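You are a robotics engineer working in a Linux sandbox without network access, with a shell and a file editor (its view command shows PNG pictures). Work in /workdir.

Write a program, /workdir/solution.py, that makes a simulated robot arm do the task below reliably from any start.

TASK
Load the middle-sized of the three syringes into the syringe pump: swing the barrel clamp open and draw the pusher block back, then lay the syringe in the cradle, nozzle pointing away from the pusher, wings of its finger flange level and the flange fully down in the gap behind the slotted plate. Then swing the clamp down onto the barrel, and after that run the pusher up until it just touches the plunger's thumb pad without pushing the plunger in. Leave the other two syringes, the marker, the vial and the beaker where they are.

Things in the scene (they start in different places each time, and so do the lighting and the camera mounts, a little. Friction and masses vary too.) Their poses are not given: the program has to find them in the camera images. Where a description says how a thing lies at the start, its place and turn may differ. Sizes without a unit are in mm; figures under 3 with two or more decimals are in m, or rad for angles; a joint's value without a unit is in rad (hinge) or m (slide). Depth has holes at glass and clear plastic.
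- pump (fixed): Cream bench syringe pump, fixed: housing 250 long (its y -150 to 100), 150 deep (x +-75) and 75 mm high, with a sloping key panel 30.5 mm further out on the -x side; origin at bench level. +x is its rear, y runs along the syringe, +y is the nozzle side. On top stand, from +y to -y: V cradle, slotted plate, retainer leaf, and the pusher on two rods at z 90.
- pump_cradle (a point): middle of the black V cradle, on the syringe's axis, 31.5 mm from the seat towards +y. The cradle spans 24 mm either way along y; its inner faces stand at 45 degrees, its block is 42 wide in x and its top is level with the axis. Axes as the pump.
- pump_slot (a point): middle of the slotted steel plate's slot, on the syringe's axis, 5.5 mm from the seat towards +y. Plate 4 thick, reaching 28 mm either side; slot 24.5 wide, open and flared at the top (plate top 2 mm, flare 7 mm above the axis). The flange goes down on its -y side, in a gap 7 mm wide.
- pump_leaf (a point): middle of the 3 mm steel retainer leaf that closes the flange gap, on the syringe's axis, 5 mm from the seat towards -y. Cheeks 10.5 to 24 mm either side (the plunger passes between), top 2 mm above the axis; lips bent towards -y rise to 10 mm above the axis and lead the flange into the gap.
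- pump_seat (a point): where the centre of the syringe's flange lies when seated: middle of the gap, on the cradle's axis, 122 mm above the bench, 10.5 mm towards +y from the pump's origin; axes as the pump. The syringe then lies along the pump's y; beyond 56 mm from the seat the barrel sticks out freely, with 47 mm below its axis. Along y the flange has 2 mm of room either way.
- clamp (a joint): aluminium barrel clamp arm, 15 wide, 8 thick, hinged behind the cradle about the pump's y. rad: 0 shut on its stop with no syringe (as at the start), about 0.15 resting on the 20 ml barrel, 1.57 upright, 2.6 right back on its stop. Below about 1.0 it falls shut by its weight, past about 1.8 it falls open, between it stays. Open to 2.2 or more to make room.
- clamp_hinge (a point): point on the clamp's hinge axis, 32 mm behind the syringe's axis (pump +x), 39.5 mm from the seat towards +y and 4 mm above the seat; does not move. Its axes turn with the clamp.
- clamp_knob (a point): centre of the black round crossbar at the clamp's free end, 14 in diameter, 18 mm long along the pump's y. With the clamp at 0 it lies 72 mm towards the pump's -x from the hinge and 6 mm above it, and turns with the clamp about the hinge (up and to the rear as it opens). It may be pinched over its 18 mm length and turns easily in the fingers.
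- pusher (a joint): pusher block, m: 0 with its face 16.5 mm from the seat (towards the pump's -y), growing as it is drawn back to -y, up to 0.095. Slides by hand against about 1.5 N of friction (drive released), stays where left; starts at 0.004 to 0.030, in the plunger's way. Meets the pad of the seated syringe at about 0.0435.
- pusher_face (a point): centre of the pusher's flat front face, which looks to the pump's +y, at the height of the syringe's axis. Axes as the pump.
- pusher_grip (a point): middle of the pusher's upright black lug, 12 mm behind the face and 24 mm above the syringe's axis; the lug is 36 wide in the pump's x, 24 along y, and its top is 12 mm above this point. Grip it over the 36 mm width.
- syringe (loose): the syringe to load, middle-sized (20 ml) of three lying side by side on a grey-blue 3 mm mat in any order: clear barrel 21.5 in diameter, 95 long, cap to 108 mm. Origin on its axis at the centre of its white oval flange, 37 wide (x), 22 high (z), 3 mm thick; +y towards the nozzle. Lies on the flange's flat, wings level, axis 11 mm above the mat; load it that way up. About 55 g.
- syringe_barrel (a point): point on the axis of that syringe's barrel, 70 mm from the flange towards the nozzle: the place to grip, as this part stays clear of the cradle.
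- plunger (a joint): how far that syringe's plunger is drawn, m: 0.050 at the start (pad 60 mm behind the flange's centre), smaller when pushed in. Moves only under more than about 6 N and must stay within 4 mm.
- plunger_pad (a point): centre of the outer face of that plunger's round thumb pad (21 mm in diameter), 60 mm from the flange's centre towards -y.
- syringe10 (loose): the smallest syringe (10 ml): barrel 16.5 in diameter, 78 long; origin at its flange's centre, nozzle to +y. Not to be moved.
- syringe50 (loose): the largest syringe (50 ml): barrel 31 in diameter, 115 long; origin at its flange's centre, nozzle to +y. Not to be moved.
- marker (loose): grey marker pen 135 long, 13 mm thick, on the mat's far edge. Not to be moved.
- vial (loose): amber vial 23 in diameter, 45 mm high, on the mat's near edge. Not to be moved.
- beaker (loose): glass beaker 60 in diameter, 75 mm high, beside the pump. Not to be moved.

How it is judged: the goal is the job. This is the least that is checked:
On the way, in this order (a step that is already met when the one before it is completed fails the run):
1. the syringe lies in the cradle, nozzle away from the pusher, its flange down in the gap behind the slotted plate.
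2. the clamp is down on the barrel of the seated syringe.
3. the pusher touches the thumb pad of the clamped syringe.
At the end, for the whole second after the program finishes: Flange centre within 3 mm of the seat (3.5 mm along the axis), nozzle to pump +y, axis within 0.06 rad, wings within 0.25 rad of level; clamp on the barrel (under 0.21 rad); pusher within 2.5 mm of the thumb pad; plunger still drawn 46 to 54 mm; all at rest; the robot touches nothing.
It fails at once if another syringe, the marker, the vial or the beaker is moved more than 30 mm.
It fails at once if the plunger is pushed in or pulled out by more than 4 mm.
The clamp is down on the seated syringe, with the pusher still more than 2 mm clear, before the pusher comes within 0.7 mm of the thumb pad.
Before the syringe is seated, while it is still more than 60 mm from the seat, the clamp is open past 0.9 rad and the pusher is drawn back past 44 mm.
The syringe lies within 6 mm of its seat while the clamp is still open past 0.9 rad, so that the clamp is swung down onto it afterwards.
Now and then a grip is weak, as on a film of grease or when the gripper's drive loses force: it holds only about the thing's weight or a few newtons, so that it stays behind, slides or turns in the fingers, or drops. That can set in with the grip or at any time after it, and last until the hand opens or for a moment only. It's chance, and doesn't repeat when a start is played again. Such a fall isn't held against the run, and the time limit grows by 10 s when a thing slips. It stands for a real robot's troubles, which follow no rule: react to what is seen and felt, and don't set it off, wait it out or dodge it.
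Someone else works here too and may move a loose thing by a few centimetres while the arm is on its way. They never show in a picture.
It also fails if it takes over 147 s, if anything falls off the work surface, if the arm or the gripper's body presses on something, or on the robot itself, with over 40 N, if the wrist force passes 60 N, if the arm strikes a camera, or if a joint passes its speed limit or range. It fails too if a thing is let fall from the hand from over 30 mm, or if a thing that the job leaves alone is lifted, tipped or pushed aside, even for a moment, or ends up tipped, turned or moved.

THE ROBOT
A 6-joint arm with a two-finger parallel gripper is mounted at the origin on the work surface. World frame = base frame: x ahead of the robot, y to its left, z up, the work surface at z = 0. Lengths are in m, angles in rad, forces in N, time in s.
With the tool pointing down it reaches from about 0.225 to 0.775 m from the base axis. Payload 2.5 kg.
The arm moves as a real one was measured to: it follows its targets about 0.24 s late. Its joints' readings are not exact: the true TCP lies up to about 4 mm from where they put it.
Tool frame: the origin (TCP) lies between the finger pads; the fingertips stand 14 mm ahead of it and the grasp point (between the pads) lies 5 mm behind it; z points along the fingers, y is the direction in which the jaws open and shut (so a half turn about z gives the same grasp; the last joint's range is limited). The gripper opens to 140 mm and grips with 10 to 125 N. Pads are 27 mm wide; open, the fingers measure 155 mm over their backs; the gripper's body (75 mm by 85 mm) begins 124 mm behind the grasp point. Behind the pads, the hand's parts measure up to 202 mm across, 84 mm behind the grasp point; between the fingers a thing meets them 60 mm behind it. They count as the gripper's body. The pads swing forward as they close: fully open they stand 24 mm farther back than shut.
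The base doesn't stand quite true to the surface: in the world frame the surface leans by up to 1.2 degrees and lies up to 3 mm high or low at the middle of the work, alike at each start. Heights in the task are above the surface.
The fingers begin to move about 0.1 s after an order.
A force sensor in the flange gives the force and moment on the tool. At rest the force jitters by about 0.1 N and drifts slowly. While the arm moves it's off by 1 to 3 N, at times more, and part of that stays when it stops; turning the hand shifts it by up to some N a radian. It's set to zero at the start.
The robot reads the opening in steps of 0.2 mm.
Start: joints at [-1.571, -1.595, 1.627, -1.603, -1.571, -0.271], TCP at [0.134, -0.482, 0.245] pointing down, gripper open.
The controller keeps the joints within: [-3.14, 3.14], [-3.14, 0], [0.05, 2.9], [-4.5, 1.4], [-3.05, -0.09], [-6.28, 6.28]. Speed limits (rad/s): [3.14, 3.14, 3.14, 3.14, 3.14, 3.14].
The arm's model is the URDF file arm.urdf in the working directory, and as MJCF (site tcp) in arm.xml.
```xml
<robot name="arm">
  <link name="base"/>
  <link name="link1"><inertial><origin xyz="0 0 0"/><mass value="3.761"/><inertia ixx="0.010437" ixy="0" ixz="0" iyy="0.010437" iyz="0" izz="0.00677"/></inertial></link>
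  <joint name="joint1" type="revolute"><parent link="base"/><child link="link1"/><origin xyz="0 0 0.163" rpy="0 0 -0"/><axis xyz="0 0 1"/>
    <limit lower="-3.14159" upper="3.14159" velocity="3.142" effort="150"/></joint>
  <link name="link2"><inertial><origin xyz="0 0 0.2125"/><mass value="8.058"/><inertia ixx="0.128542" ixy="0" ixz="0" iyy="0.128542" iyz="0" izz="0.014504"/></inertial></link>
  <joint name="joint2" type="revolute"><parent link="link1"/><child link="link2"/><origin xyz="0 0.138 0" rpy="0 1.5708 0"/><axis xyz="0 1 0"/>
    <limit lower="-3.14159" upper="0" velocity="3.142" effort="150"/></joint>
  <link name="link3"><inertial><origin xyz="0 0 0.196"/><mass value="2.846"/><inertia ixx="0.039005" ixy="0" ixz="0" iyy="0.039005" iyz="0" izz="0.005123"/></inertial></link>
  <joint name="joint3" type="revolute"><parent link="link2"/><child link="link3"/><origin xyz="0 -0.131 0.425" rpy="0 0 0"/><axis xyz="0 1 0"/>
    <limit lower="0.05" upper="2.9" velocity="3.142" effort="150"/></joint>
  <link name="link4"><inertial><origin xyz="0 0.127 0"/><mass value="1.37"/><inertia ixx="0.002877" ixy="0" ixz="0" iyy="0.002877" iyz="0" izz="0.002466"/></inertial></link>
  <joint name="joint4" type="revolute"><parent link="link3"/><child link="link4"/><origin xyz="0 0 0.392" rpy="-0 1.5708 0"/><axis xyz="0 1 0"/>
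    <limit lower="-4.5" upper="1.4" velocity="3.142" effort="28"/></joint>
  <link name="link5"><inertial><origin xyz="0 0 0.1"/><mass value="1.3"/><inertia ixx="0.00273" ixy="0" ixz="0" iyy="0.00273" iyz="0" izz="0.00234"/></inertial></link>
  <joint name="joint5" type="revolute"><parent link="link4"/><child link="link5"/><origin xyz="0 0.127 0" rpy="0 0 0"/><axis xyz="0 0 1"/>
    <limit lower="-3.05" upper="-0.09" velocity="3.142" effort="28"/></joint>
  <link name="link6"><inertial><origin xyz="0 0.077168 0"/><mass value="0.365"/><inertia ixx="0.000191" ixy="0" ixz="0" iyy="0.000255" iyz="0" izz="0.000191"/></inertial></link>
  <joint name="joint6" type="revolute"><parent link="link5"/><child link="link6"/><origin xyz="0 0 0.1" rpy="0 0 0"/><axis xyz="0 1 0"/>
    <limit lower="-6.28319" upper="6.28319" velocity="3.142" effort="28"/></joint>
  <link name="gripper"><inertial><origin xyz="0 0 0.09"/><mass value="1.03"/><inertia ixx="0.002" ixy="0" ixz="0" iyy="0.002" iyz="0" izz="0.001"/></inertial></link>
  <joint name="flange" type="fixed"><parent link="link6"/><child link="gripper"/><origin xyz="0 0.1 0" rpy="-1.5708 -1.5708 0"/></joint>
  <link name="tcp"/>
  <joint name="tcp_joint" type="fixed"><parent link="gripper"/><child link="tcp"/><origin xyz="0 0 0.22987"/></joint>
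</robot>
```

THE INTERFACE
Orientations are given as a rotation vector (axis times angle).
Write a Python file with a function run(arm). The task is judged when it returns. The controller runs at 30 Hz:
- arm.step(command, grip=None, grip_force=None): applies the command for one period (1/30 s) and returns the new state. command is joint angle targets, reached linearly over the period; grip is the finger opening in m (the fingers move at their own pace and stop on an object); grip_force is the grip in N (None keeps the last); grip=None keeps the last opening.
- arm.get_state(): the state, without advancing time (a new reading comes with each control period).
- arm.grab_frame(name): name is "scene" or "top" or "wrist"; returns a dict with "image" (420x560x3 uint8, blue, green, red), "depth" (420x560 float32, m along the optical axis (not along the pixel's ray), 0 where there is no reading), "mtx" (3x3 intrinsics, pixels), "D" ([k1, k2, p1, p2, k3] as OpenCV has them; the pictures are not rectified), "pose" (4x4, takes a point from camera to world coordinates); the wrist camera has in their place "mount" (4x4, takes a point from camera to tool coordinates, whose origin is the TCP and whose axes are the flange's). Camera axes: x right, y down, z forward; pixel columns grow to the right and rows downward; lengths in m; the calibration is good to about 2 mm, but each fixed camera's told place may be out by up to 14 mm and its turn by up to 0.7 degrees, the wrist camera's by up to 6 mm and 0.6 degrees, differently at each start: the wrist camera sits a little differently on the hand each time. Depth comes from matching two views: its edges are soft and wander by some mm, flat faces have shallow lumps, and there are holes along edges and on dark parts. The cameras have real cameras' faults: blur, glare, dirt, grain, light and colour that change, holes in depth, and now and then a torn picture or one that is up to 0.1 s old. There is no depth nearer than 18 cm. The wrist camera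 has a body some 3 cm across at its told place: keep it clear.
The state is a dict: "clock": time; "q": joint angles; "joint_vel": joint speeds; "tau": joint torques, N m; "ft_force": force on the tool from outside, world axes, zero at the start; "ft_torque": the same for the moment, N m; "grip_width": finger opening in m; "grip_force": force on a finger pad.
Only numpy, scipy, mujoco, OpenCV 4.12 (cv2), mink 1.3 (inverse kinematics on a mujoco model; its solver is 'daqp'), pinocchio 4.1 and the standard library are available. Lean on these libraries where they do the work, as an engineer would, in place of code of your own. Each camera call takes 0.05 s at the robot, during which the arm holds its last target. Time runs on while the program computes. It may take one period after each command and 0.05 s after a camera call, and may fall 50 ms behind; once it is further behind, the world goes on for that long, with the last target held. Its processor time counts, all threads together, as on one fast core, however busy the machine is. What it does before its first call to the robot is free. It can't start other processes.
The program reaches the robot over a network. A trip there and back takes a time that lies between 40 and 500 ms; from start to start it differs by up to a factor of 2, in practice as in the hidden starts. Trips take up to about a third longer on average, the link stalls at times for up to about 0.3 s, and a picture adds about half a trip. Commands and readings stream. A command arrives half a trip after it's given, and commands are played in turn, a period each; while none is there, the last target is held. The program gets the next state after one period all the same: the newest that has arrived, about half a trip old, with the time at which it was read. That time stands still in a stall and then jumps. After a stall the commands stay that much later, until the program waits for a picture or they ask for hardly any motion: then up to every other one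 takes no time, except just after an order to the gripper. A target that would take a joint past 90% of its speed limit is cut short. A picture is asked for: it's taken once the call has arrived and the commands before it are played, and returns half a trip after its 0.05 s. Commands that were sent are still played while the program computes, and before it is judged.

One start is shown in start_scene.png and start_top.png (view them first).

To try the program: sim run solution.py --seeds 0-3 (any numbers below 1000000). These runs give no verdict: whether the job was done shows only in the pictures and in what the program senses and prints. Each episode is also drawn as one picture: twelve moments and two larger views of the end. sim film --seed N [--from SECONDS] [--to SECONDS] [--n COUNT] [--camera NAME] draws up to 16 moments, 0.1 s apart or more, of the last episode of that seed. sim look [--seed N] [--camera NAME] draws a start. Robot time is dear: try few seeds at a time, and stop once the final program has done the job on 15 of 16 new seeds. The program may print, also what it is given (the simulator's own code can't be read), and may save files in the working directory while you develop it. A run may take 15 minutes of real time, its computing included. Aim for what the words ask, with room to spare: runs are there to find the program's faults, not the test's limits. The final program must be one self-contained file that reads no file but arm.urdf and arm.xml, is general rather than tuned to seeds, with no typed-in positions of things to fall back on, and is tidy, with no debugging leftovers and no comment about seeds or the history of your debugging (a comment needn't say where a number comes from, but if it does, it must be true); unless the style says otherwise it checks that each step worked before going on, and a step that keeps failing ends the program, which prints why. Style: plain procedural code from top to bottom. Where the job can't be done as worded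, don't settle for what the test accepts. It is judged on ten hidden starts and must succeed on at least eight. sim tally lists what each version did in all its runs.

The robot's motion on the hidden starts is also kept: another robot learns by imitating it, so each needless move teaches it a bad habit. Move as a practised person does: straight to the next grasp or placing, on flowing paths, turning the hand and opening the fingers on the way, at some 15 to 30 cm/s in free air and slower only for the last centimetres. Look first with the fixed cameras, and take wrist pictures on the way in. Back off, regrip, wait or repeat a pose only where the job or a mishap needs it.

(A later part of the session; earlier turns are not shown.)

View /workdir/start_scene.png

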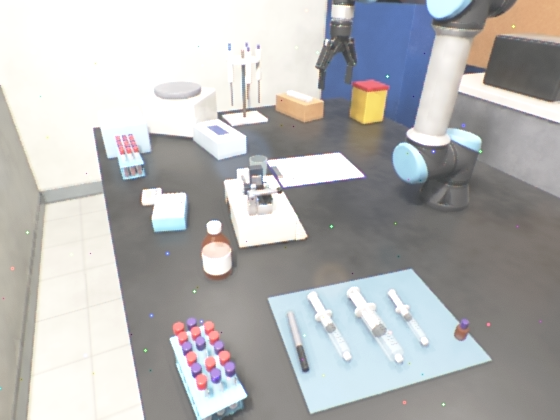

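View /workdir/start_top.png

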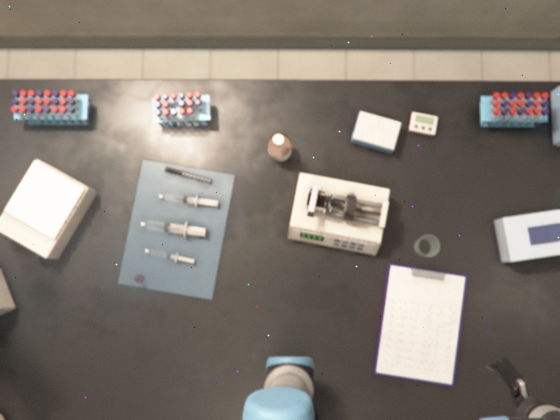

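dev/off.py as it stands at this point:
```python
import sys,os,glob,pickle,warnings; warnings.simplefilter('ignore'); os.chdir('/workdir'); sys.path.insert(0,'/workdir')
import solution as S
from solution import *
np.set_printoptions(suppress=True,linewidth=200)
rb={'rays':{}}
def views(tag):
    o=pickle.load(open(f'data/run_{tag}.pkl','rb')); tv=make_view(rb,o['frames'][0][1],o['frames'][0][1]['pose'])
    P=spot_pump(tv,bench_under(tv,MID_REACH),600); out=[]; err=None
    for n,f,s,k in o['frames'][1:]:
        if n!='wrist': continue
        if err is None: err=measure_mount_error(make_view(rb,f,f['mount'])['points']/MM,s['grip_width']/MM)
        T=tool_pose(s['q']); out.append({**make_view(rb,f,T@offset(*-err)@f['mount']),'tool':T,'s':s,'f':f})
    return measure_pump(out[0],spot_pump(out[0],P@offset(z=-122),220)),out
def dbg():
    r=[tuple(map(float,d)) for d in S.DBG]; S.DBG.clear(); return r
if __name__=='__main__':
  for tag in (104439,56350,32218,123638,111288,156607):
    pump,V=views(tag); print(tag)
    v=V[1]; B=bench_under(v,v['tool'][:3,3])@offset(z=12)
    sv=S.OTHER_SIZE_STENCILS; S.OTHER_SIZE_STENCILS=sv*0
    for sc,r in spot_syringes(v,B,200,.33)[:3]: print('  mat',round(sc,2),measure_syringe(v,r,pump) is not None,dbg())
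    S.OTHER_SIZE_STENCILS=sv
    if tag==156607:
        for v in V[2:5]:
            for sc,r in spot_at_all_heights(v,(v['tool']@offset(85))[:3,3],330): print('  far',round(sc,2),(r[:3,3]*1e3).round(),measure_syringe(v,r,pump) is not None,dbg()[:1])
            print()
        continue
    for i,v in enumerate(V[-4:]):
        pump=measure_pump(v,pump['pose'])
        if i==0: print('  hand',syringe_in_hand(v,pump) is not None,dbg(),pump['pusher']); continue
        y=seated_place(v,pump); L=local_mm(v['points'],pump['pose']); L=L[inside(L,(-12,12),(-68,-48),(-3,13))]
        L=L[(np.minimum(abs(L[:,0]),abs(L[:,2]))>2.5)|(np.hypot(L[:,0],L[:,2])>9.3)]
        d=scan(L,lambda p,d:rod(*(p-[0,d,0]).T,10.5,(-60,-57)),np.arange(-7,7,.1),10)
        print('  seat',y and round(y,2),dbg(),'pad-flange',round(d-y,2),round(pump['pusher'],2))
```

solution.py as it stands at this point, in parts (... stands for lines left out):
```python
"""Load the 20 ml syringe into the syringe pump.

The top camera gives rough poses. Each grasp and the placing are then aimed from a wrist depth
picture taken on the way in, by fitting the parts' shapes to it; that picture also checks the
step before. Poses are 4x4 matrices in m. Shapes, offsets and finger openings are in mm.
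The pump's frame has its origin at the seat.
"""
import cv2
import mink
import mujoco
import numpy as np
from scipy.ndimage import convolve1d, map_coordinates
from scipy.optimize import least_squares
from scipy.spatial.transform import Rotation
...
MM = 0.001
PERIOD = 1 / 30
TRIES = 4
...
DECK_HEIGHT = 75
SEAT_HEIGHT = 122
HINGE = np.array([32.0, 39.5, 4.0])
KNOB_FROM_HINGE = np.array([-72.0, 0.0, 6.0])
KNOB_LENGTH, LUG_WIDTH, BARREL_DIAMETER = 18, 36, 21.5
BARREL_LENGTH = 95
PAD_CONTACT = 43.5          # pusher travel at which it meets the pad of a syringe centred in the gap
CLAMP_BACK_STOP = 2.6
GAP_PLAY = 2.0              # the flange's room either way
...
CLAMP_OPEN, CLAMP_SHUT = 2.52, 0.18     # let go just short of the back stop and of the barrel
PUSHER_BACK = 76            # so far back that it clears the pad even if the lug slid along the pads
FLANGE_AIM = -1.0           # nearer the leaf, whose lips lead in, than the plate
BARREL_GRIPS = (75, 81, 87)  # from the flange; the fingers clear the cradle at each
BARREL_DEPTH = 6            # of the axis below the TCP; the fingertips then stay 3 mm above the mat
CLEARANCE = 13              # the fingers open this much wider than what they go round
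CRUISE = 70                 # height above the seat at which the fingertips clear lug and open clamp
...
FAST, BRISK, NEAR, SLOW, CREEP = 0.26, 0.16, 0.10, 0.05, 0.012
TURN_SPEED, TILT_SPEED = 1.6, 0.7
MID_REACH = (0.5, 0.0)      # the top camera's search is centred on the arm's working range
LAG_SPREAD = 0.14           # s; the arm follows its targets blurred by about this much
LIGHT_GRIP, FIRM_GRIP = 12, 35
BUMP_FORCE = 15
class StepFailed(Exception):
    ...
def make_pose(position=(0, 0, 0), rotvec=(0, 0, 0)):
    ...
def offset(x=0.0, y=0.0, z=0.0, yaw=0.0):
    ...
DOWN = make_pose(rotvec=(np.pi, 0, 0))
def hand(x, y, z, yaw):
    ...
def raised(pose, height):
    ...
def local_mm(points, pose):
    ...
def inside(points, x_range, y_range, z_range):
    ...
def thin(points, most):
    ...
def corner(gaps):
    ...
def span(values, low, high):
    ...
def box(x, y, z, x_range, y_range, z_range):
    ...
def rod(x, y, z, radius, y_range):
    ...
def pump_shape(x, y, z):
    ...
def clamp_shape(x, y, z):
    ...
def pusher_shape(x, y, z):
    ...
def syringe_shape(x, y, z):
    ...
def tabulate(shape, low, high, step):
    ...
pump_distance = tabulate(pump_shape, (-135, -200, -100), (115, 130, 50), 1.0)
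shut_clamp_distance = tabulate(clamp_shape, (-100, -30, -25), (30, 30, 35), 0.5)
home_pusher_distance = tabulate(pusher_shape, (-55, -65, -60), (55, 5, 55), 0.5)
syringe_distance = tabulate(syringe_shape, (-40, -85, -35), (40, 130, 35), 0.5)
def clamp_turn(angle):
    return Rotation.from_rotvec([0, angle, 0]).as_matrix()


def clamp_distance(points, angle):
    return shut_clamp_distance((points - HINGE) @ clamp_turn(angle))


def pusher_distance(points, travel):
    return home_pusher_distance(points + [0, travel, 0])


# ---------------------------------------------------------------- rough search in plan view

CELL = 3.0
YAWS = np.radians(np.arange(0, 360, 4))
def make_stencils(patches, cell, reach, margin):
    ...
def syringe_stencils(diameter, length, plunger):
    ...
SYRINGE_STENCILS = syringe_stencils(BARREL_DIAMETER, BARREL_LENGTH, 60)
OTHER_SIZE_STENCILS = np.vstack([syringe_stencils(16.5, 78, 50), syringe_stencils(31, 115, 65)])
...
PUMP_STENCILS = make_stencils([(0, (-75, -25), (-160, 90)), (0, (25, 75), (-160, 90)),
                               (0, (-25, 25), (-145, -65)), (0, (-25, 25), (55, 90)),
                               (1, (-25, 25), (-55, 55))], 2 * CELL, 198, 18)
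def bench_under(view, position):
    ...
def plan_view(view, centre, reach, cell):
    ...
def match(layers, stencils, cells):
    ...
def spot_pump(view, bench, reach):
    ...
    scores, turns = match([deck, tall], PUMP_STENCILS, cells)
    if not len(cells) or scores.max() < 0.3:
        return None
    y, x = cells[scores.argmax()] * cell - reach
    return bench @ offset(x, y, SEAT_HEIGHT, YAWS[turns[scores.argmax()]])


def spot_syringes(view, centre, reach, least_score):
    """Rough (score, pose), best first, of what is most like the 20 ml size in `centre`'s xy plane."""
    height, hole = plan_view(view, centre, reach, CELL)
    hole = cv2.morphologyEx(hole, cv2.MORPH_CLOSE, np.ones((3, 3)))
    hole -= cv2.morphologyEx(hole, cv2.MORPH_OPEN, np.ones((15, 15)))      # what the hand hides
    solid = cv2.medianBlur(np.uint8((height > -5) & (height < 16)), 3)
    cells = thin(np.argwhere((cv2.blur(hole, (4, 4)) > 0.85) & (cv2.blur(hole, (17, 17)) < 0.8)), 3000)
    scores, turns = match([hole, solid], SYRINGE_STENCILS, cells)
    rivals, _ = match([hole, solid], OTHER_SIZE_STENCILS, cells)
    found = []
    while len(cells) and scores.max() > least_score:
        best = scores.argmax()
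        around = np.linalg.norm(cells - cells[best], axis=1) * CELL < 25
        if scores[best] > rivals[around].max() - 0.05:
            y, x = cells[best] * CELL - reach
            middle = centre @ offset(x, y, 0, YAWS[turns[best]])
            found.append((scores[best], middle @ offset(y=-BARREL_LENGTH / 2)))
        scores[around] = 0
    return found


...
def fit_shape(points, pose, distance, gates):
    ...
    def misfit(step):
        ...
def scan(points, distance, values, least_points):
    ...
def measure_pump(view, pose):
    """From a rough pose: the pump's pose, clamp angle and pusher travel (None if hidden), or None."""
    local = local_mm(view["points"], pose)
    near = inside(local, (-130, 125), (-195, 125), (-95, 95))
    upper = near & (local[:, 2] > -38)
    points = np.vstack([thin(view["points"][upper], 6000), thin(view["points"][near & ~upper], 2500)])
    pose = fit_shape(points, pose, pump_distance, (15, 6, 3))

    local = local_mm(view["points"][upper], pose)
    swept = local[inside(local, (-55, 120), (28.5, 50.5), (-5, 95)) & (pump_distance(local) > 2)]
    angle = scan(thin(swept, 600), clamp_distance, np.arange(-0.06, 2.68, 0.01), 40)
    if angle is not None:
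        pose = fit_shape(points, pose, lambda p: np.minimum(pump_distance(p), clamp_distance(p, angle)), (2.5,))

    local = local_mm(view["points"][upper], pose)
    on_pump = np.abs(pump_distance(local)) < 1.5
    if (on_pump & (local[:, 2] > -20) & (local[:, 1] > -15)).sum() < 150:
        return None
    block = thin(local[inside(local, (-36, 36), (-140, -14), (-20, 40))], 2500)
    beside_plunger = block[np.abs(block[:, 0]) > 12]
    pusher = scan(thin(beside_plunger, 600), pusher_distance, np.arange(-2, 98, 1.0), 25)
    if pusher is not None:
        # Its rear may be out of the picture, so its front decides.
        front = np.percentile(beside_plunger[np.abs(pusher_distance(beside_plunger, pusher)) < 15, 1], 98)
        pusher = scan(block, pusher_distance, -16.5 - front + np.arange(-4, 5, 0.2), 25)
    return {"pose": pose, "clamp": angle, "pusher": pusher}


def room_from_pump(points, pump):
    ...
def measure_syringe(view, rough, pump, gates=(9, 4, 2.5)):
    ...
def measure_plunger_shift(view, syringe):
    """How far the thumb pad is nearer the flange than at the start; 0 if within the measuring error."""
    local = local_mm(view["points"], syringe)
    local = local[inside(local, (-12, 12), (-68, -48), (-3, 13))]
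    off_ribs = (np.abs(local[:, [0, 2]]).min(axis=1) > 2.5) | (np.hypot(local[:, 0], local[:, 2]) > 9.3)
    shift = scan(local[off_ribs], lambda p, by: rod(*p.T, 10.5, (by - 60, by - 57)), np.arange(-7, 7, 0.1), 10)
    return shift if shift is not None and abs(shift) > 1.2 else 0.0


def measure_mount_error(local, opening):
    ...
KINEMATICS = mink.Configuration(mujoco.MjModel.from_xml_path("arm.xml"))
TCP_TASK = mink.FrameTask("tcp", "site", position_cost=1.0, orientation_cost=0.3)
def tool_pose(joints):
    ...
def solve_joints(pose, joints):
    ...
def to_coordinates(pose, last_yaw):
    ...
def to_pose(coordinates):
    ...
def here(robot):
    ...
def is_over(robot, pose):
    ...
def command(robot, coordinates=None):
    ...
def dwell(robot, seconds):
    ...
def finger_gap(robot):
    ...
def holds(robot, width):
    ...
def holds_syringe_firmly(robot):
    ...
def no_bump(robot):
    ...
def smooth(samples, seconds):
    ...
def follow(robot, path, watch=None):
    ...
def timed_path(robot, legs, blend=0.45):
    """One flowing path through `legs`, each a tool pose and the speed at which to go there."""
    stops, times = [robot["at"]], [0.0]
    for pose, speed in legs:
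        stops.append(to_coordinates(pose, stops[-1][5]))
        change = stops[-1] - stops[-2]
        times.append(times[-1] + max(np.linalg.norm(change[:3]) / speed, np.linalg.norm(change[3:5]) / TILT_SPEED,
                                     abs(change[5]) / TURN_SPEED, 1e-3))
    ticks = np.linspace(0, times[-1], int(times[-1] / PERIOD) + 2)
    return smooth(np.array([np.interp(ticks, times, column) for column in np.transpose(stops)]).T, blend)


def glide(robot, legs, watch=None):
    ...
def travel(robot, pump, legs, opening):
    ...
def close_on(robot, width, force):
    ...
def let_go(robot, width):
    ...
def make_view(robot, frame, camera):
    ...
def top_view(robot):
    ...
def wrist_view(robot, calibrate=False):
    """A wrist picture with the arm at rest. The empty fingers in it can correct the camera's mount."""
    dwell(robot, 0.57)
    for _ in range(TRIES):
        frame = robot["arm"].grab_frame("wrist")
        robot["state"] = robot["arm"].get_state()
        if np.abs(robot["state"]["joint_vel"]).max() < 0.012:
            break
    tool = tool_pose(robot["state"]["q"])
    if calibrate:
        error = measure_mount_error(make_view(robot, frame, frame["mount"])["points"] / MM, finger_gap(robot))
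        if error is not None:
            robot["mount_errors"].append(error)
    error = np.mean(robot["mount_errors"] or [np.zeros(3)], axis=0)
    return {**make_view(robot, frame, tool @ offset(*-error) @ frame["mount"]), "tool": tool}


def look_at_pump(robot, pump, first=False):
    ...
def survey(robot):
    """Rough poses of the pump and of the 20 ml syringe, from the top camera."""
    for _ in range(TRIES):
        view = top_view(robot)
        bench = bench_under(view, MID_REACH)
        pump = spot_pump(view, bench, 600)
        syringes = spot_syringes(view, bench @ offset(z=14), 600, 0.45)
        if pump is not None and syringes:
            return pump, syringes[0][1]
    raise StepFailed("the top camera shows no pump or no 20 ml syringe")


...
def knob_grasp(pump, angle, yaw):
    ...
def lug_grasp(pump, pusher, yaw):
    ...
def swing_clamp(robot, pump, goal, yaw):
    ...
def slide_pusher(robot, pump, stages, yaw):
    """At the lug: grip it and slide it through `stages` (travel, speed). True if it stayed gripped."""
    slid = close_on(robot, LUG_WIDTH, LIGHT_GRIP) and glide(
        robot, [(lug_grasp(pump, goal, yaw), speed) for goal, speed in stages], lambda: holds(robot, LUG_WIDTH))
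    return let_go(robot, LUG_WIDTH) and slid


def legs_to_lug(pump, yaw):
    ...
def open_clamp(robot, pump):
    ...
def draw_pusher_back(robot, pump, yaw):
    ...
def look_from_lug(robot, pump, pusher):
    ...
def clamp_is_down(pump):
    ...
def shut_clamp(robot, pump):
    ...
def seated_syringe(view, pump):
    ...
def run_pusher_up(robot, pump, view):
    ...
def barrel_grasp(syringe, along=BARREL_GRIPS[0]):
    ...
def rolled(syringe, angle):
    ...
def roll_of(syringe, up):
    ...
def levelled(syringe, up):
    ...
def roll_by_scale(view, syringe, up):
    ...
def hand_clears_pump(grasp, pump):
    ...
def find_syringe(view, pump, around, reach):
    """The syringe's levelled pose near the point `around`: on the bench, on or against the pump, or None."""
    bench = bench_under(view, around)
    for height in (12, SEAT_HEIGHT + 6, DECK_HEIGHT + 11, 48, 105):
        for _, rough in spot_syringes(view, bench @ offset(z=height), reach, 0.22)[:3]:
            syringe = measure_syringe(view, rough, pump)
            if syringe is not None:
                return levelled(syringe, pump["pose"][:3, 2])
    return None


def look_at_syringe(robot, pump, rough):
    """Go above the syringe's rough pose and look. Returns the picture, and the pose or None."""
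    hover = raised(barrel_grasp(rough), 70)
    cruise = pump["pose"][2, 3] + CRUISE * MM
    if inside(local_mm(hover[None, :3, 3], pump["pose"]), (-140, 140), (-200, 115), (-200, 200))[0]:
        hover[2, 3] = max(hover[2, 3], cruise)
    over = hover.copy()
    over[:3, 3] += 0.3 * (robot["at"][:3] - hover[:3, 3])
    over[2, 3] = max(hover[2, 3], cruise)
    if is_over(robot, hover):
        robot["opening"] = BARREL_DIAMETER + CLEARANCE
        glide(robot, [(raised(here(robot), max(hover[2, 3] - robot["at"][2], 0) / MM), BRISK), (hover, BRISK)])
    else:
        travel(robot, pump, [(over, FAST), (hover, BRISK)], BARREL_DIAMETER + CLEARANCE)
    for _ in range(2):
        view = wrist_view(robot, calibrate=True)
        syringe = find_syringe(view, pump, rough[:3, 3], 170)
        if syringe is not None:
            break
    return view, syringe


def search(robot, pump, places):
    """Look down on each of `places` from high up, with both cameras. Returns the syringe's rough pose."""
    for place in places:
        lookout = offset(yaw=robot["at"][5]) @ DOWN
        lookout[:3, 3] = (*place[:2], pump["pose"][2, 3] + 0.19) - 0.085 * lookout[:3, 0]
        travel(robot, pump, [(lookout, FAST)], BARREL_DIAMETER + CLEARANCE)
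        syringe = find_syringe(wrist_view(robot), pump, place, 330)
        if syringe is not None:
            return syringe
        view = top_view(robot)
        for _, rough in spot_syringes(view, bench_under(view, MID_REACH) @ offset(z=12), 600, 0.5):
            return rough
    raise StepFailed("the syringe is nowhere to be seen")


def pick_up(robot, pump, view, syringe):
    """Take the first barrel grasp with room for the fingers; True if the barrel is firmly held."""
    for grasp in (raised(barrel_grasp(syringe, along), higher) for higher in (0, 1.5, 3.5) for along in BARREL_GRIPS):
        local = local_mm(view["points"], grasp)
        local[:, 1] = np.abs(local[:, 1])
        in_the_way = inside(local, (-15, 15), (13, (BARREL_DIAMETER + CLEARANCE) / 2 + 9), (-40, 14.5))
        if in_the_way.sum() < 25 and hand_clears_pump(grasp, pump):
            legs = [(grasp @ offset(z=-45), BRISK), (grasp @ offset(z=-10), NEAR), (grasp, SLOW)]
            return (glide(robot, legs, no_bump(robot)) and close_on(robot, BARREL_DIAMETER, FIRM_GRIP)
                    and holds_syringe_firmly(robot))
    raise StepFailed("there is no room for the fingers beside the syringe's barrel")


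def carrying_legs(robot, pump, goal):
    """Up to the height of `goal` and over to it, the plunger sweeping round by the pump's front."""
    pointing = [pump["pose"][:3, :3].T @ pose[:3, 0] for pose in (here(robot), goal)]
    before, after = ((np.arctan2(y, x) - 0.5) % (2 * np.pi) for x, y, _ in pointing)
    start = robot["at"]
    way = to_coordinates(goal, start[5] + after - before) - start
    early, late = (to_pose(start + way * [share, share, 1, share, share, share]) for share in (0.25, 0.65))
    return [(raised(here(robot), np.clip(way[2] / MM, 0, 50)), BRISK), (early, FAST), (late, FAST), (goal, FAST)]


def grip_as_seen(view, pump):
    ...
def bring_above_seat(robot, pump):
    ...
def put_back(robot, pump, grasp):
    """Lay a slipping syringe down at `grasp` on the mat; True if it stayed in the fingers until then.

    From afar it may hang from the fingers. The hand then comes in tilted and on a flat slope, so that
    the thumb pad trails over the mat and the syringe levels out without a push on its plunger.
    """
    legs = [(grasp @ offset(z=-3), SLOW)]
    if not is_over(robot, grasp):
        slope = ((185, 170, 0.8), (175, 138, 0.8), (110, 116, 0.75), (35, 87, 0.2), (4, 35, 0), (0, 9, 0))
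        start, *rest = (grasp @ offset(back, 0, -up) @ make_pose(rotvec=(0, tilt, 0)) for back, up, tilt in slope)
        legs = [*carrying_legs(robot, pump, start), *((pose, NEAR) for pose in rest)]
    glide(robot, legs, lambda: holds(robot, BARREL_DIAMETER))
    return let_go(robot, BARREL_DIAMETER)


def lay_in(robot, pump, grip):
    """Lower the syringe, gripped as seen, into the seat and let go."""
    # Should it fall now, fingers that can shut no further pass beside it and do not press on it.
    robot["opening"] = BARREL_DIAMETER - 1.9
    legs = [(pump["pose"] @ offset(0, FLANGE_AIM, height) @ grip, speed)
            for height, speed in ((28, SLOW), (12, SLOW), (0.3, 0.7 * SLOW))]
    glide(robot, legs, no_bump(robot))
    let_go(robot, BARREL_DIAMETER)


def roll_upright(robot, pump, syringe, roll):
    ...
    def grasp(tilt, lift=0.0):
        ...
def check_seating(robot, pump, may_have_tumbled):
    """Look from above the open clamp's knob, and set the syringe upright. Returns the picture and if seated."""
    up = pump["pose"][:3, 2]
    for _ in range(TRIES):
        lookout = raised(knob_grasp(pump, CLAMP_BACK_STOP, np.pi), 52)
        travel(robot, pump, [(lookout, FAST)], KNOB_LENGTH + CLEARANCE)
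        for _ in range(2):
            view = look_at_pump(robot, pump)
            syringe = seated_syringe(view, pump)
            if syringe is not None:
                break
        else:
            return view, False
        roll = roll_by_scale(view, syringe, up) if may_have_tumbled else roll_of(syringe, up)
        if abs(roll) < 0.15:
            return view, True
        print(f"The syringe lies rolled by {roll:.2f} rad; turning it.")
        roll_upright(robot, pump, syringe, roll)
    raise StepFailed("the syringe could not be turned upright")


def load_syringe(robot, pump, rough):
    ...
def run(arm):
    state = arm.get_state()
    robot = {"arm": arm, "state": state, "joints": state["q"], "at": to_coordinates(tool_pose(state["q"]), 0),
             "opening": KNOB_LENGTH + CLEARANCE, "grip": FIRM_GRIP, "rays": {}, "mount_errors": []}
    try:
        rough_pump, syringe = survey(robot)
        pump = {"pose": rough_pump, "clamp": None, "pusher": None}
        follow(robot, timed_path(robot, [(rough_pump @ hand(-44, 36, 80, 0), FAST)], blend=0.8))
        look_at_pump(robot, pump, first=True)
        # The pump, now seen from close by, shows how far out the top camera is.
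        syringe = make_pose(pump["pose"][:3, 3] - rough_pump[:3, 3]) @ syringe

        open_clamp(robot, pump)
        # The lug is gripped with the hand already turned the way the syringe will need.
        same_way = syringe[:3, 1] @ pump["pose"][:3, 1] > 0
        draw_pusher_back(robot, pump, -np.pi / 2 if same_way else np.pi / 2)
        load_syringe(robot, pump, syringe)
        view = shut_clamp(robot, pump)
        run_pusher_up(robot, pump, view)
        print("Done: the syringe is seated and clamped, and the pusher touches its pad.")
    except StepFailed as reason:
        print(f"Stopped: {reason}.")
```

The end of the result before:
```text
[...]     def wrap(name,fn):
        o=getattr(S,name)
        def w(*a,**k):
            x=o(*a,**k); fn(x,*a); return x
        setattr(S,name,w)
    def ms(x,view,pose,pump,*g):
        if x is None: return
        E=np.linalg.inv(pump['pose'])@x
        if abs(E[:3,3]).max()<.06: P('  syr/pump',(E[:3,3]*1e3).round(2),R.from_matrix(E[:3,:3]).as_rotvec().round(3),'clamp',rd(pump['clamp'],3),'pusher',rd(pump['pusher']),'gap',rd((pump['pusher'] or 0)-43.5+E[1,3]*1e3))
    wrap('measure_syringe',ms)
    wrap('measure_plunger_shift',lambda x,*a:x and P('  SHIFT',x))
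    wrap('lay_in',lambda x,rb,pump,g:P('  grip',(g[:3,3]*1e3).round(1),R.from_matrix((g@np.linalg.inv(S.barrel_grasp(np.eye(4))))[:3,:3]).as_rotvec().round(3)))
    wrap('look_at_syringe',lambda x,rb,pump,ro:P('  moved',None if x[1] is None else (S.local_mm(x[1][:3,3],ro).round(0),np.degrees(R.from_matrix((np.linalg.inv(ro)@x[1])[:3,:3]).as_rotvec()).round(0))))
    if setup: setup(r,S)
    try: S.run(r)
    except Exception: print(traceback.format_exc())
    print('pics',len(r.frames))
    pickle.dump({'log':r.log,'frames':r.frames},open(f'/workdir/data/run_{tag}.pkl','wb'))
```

```bash
cd /workdir && cp solution.py dev/solution_v10.py && python3 - <<'EOF'
s=open('solution.py').read()
def rep(a,b):
    global s
    assert s.count(a)==1,(s.count(a),a)
    s=s.replace(a,b)
rep('''The top camera gives rough poses. Each grasp and the placing are then aimed from a wrist depth
picture taken on the way in, by fitting the parts' shapes to it; that picture also checks the
step before. Poses are 4x4 matrices in m. Shapes, offsets and finger openings are in mm.
The pump's frame has its origin at the seat.
''','''The top camera gives rough poses. Grasps and the placing are then aimed from wrist depth pictures
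taken on the way in, by fitting the parts' shapes to them. These pictures and the fingers' opening
also check each step. Poses are 4x4 matrices in m. Shapes, offsets and finger openings are in mm.
The pump's frame has its origin at the seat.
''')
rep('''def pusher_distance(points, travel):
    return home_pusher_distance(points + [0, travel, 0])''','''def pusher_distance(points, drawn):
    return home_pusher_distance(points + [0, drawn, 0])''')
rep('''"""Rough (score, pose), best first, of what''','''"""Rough poses, best first, of what''')
rep('''found.append((scores[best], middle @ offset(y=-BARREL_LENGTH / 2)))''','''found.append(middle @ offset(y=-BARREL_LENGTH / 2))''')
rep('''return pump, syringes[0][1]''','''return pump, syringes[0]''')
rep('''for _, rough in spot_syringes(view, bench @ offset(z=height), reach, 0.22)[:3]:''','''for rough in spot_syringes(view, bench @ offset(z=height), reach, 0.22)[:3]:''')
rep('''        for _, rough in spot_syringes(view, bench_under(view, MID_REACH) @ offset(z=12), 600, 0.5):
            return rough
''','''        syringes = spot_syringes(view, bench_under(view, MID_REACH) @ offset(z=12), 600, 0.5)
        if syringes:
            return syringes[0]
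''')
rep('''        pose = fit_shape(points, pose, lambda p: np.minimum(pump_distance(p), clamp_distance(p, angle)), (2.5,))
''','''        pose = fit_shape(points, pose, lambda p: np.minimum(pump_distance(p), clamp_distance(p, angle)),
                         gates=(2.5,))
''')
rep('''        times.append(times[-1] + max(np.linalg.norm(change[:3]) / speed, np.linalg.norm(change[3:5]) / TILT_SPEED,
                                     abs(change[5]) / TURN_SPEED, 1e-3))
''','''        shift, tilt, turn = np.linalg.norm(change[:3]), np.linalg.norm(change[3:5]), abs(change[5])
        times.append(times[-1] + max(shift / speed, tilt / TILT_SPEED, turn / TURN_SPEED, 1e-3))
''')
rep('''    for grasp in (raised(barrel_grasp(syringe, along), higher) for higher in (0, 1.5, 3.5) for along in BARREL_GRIPS):
''','''    grasps = [raised(barrel_grasp(syringe, along), up) for up in (0, 1.5, 3.5) for along in BARREL_GRIPS]
    for grasp in grasps:
''')
rep('''        error = measure_mount_error(make_view(robot, frame, frame["mount"])["points"] / MM, finger_gap(robot))
''','''        in_tool = make_view(robot, frame, frame["mount"])["points"] / MM
        error = measure_mount_error(in_tool, finger_gap(robot))
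''')
rep('''        start, *rest = (grasp @ offset(back, 0, -up) @ make_pose(rotvec=(0, tilt, 0)) for back, up, tilt in slope)
''','''        start, *rest = (grasp @ offset(back, 0, -up) @ make_pose(rotvec=(0, tilt, 0))
                        for back, up, tilt in slope)
''')
rep('''    # Should it fall now, fingers that can shut no further pass beside it and do not press on it.
''','''    # With the fingers kept from shutting, they cannot come down on top of a syringe that falls now.
''')
rep('''    robot = {"arm": arm, "state": state, "joints": state["q"], "at": to_coordinates(tool_pose(state["q"]), 0),
             "opening": KNOB_LENGTH + CLEARANCE, "grip": FIRM_GRIP, "rays": {}, "mount_errors": []}
''','''    robot = {
        "arm": arm, "state": state,
        "joints": state["q"], "at": to_coordinates(tool_pose(state["q"]), 0),   # the last target
        "opening": KNOB_LENGTH + CLEARANCE, "grip": FIRM_GRIP,
        "last_holding": state["q"],     # the joints when the barrel was last felt in the fingers
        "rays": {}, "mount_errors": [],
    }
''')
rep('''    """Look from above the open clamp's knob, and set the syringe upright. Returns the picture and if seated."""''',
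    '''    """Look from above the open knob and set the syringe upright. Returns the picture, and if seated."""''')
open('solution.py','w').write(s)
EOF
awk 'length>110{print FILENAME": "FNR": "length}' solution.py; python3 -m pyflakes solution.py 2>&1 | head; grep -n "spot_syringes" solution.py; python3 -c "import solution"; sim --help | head -30
```

```text
solution.py: 380: 111
solution.py: 644: 112
solution.py: 800: 111
solution.py: 848: 113
266:def spot_syringes(view, centre, reach, least_score):
605:        syringes = spot_syringes(view, bench @ offset(z=14), 600, 0.45)
782:        for rough in spot_syringes(view, bench @ offset(z=height), reach, 0.22)[:3]:
821:        syringes = spot_syringes(view, bench_under(view, MID_REACH) @ offset(z=12), 600, 0.5)
usage: sim [-h] {run,look,film,tally} ...

positional arguments:
  {run,look,film,tally}

options:
  -h, --help            show this help message and exit
```

```bash
cd /workdir && python3 - <<'EOF'
s=open('solution.py').read()
def rep(a,b):
    global s
    assert s.count(a)==1,(s.count(a),a)
    s=s.replace(a,b)
rep('''    shift = scan(local[off_ribs], lambda p, by: rod(*p.T, 10.5, (by - 60, by - 57)), np.arange(-7, 7, 0.1), 10)
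''','''    shifts = np.arange(-7, 7, 0.1)
    shift = scan(local[off_ribs], lambda p, by: rod(*p.T, 10.5, (by - 60, by - 57)), shifts, 10)
''')
rep('''    slid = close_on(robot, LUG_WIDTH, LIGHT_GRIP) and glide(
        robot, [(lug_grasp(pump, goal, yaw), speed) for goal, speed in stages], lambda: holds(robot, LUG_WIDTH))
''','''    legs = [(lug_grasp(pump, goal, yaw), speed) for goal, speed in stages]
    slid = close_on(robot, LUG_WIDTH, LIGHT_GRIP) and glide(robot, legs, lambda: holds(robot, LUG_WIDTH))
''')
rep('''        glide(robot, [(raised(here(robot), max(hover[2, 3] - robot["at"][2], 0) / MM), BRISK), (hover, BRISK)])
''','''        lift = max(hover[2, 3] - robot["at"][2], 0) / MM
        glide(robot, [(raised(here(robot), lift), BRISK), (hover, BRISK)])
''')
rep('''    return [(raised(here(robot), np.clip(way[2] / MM, 0, 50)), BRISK), (early, FAST), (late, FAST), (goal, FAST)]
''','''    lifted = raised(here(robot), np.clip(way[2] / MM, 0, 50))
    return [(lifted, BRISK), (early, FAST), (late, FAST), (goal, FAST)]
''')
open('solution.py','w').write(s)
EOF
awk 'length>110{print FILENAME": "FNR": "length}' solution.py; python3 -c "import solution" && md5sum solution.py && time sim run solution.py --seeds 100-103
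```

```text
3cad657d2ccb352df0063f62489d91e4  solution.py
seed 100: ran (45.89 s, 0.89 s of it while the program computed)
  peaks (forces smoothed over 0.04 s; joint_speed as a share of its limit): {'wrist_N': 16.53, 'joint_speed': 0.55}
  printed:
    Done: the syringe is seated and clamped, and the pusher touches its pad.
seed 101: ran (45.52 s, 0.92 s of it while the program computed)
  peaks (forces smoothed over 0.04 s; joint_speed as a share of its limit): {'wrist_N': 8.69, 'joint_speed': 0.58}
  printed:
    Done: the syringe is seated and clamped, and the pusher touches its pad.
seed 102: ran (45.02 s, 0.88 s of it while the program computed)
  peaks (forces smoothed over 0.04 s; joint_speed as a share of its limit): {'wrist_N': 11.09, 'joint_speed': 0.56}
  printed:
    Done: the syringe is seated and clamped, and the pusher touches its pad.
seed 103: ran (45.73 s, 0.95 s of it while the program computed)
  peaks (forces smoothed over 0.04 s; joint_speed as a share of its limit): {'wrist_N': 16.65, 'joint_speed': 0.56}
  printed:
    Done: the syringe is seated and clamped, and the pusher touches its pad.
seed 100 drawn, picture: /workdir/pics/film_51_100.png
seed 101 drawn, picture: /workdir/pics/film_51_101.png
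seed 102 drawn, picture: /workdir/pics/film_51_102.png
seed 103 drawn, picture: /workdir/pics/film_51_103.png
4 run

real	1m18.530s
user	0m0.053s
sys	0m0.005s
```

View /workdir/pics/film_51_100.png

View /workdir/pics/film_51_101.png

View /workdir/pics/film_51_102.png

View /workdir/pics/film_51_103.png

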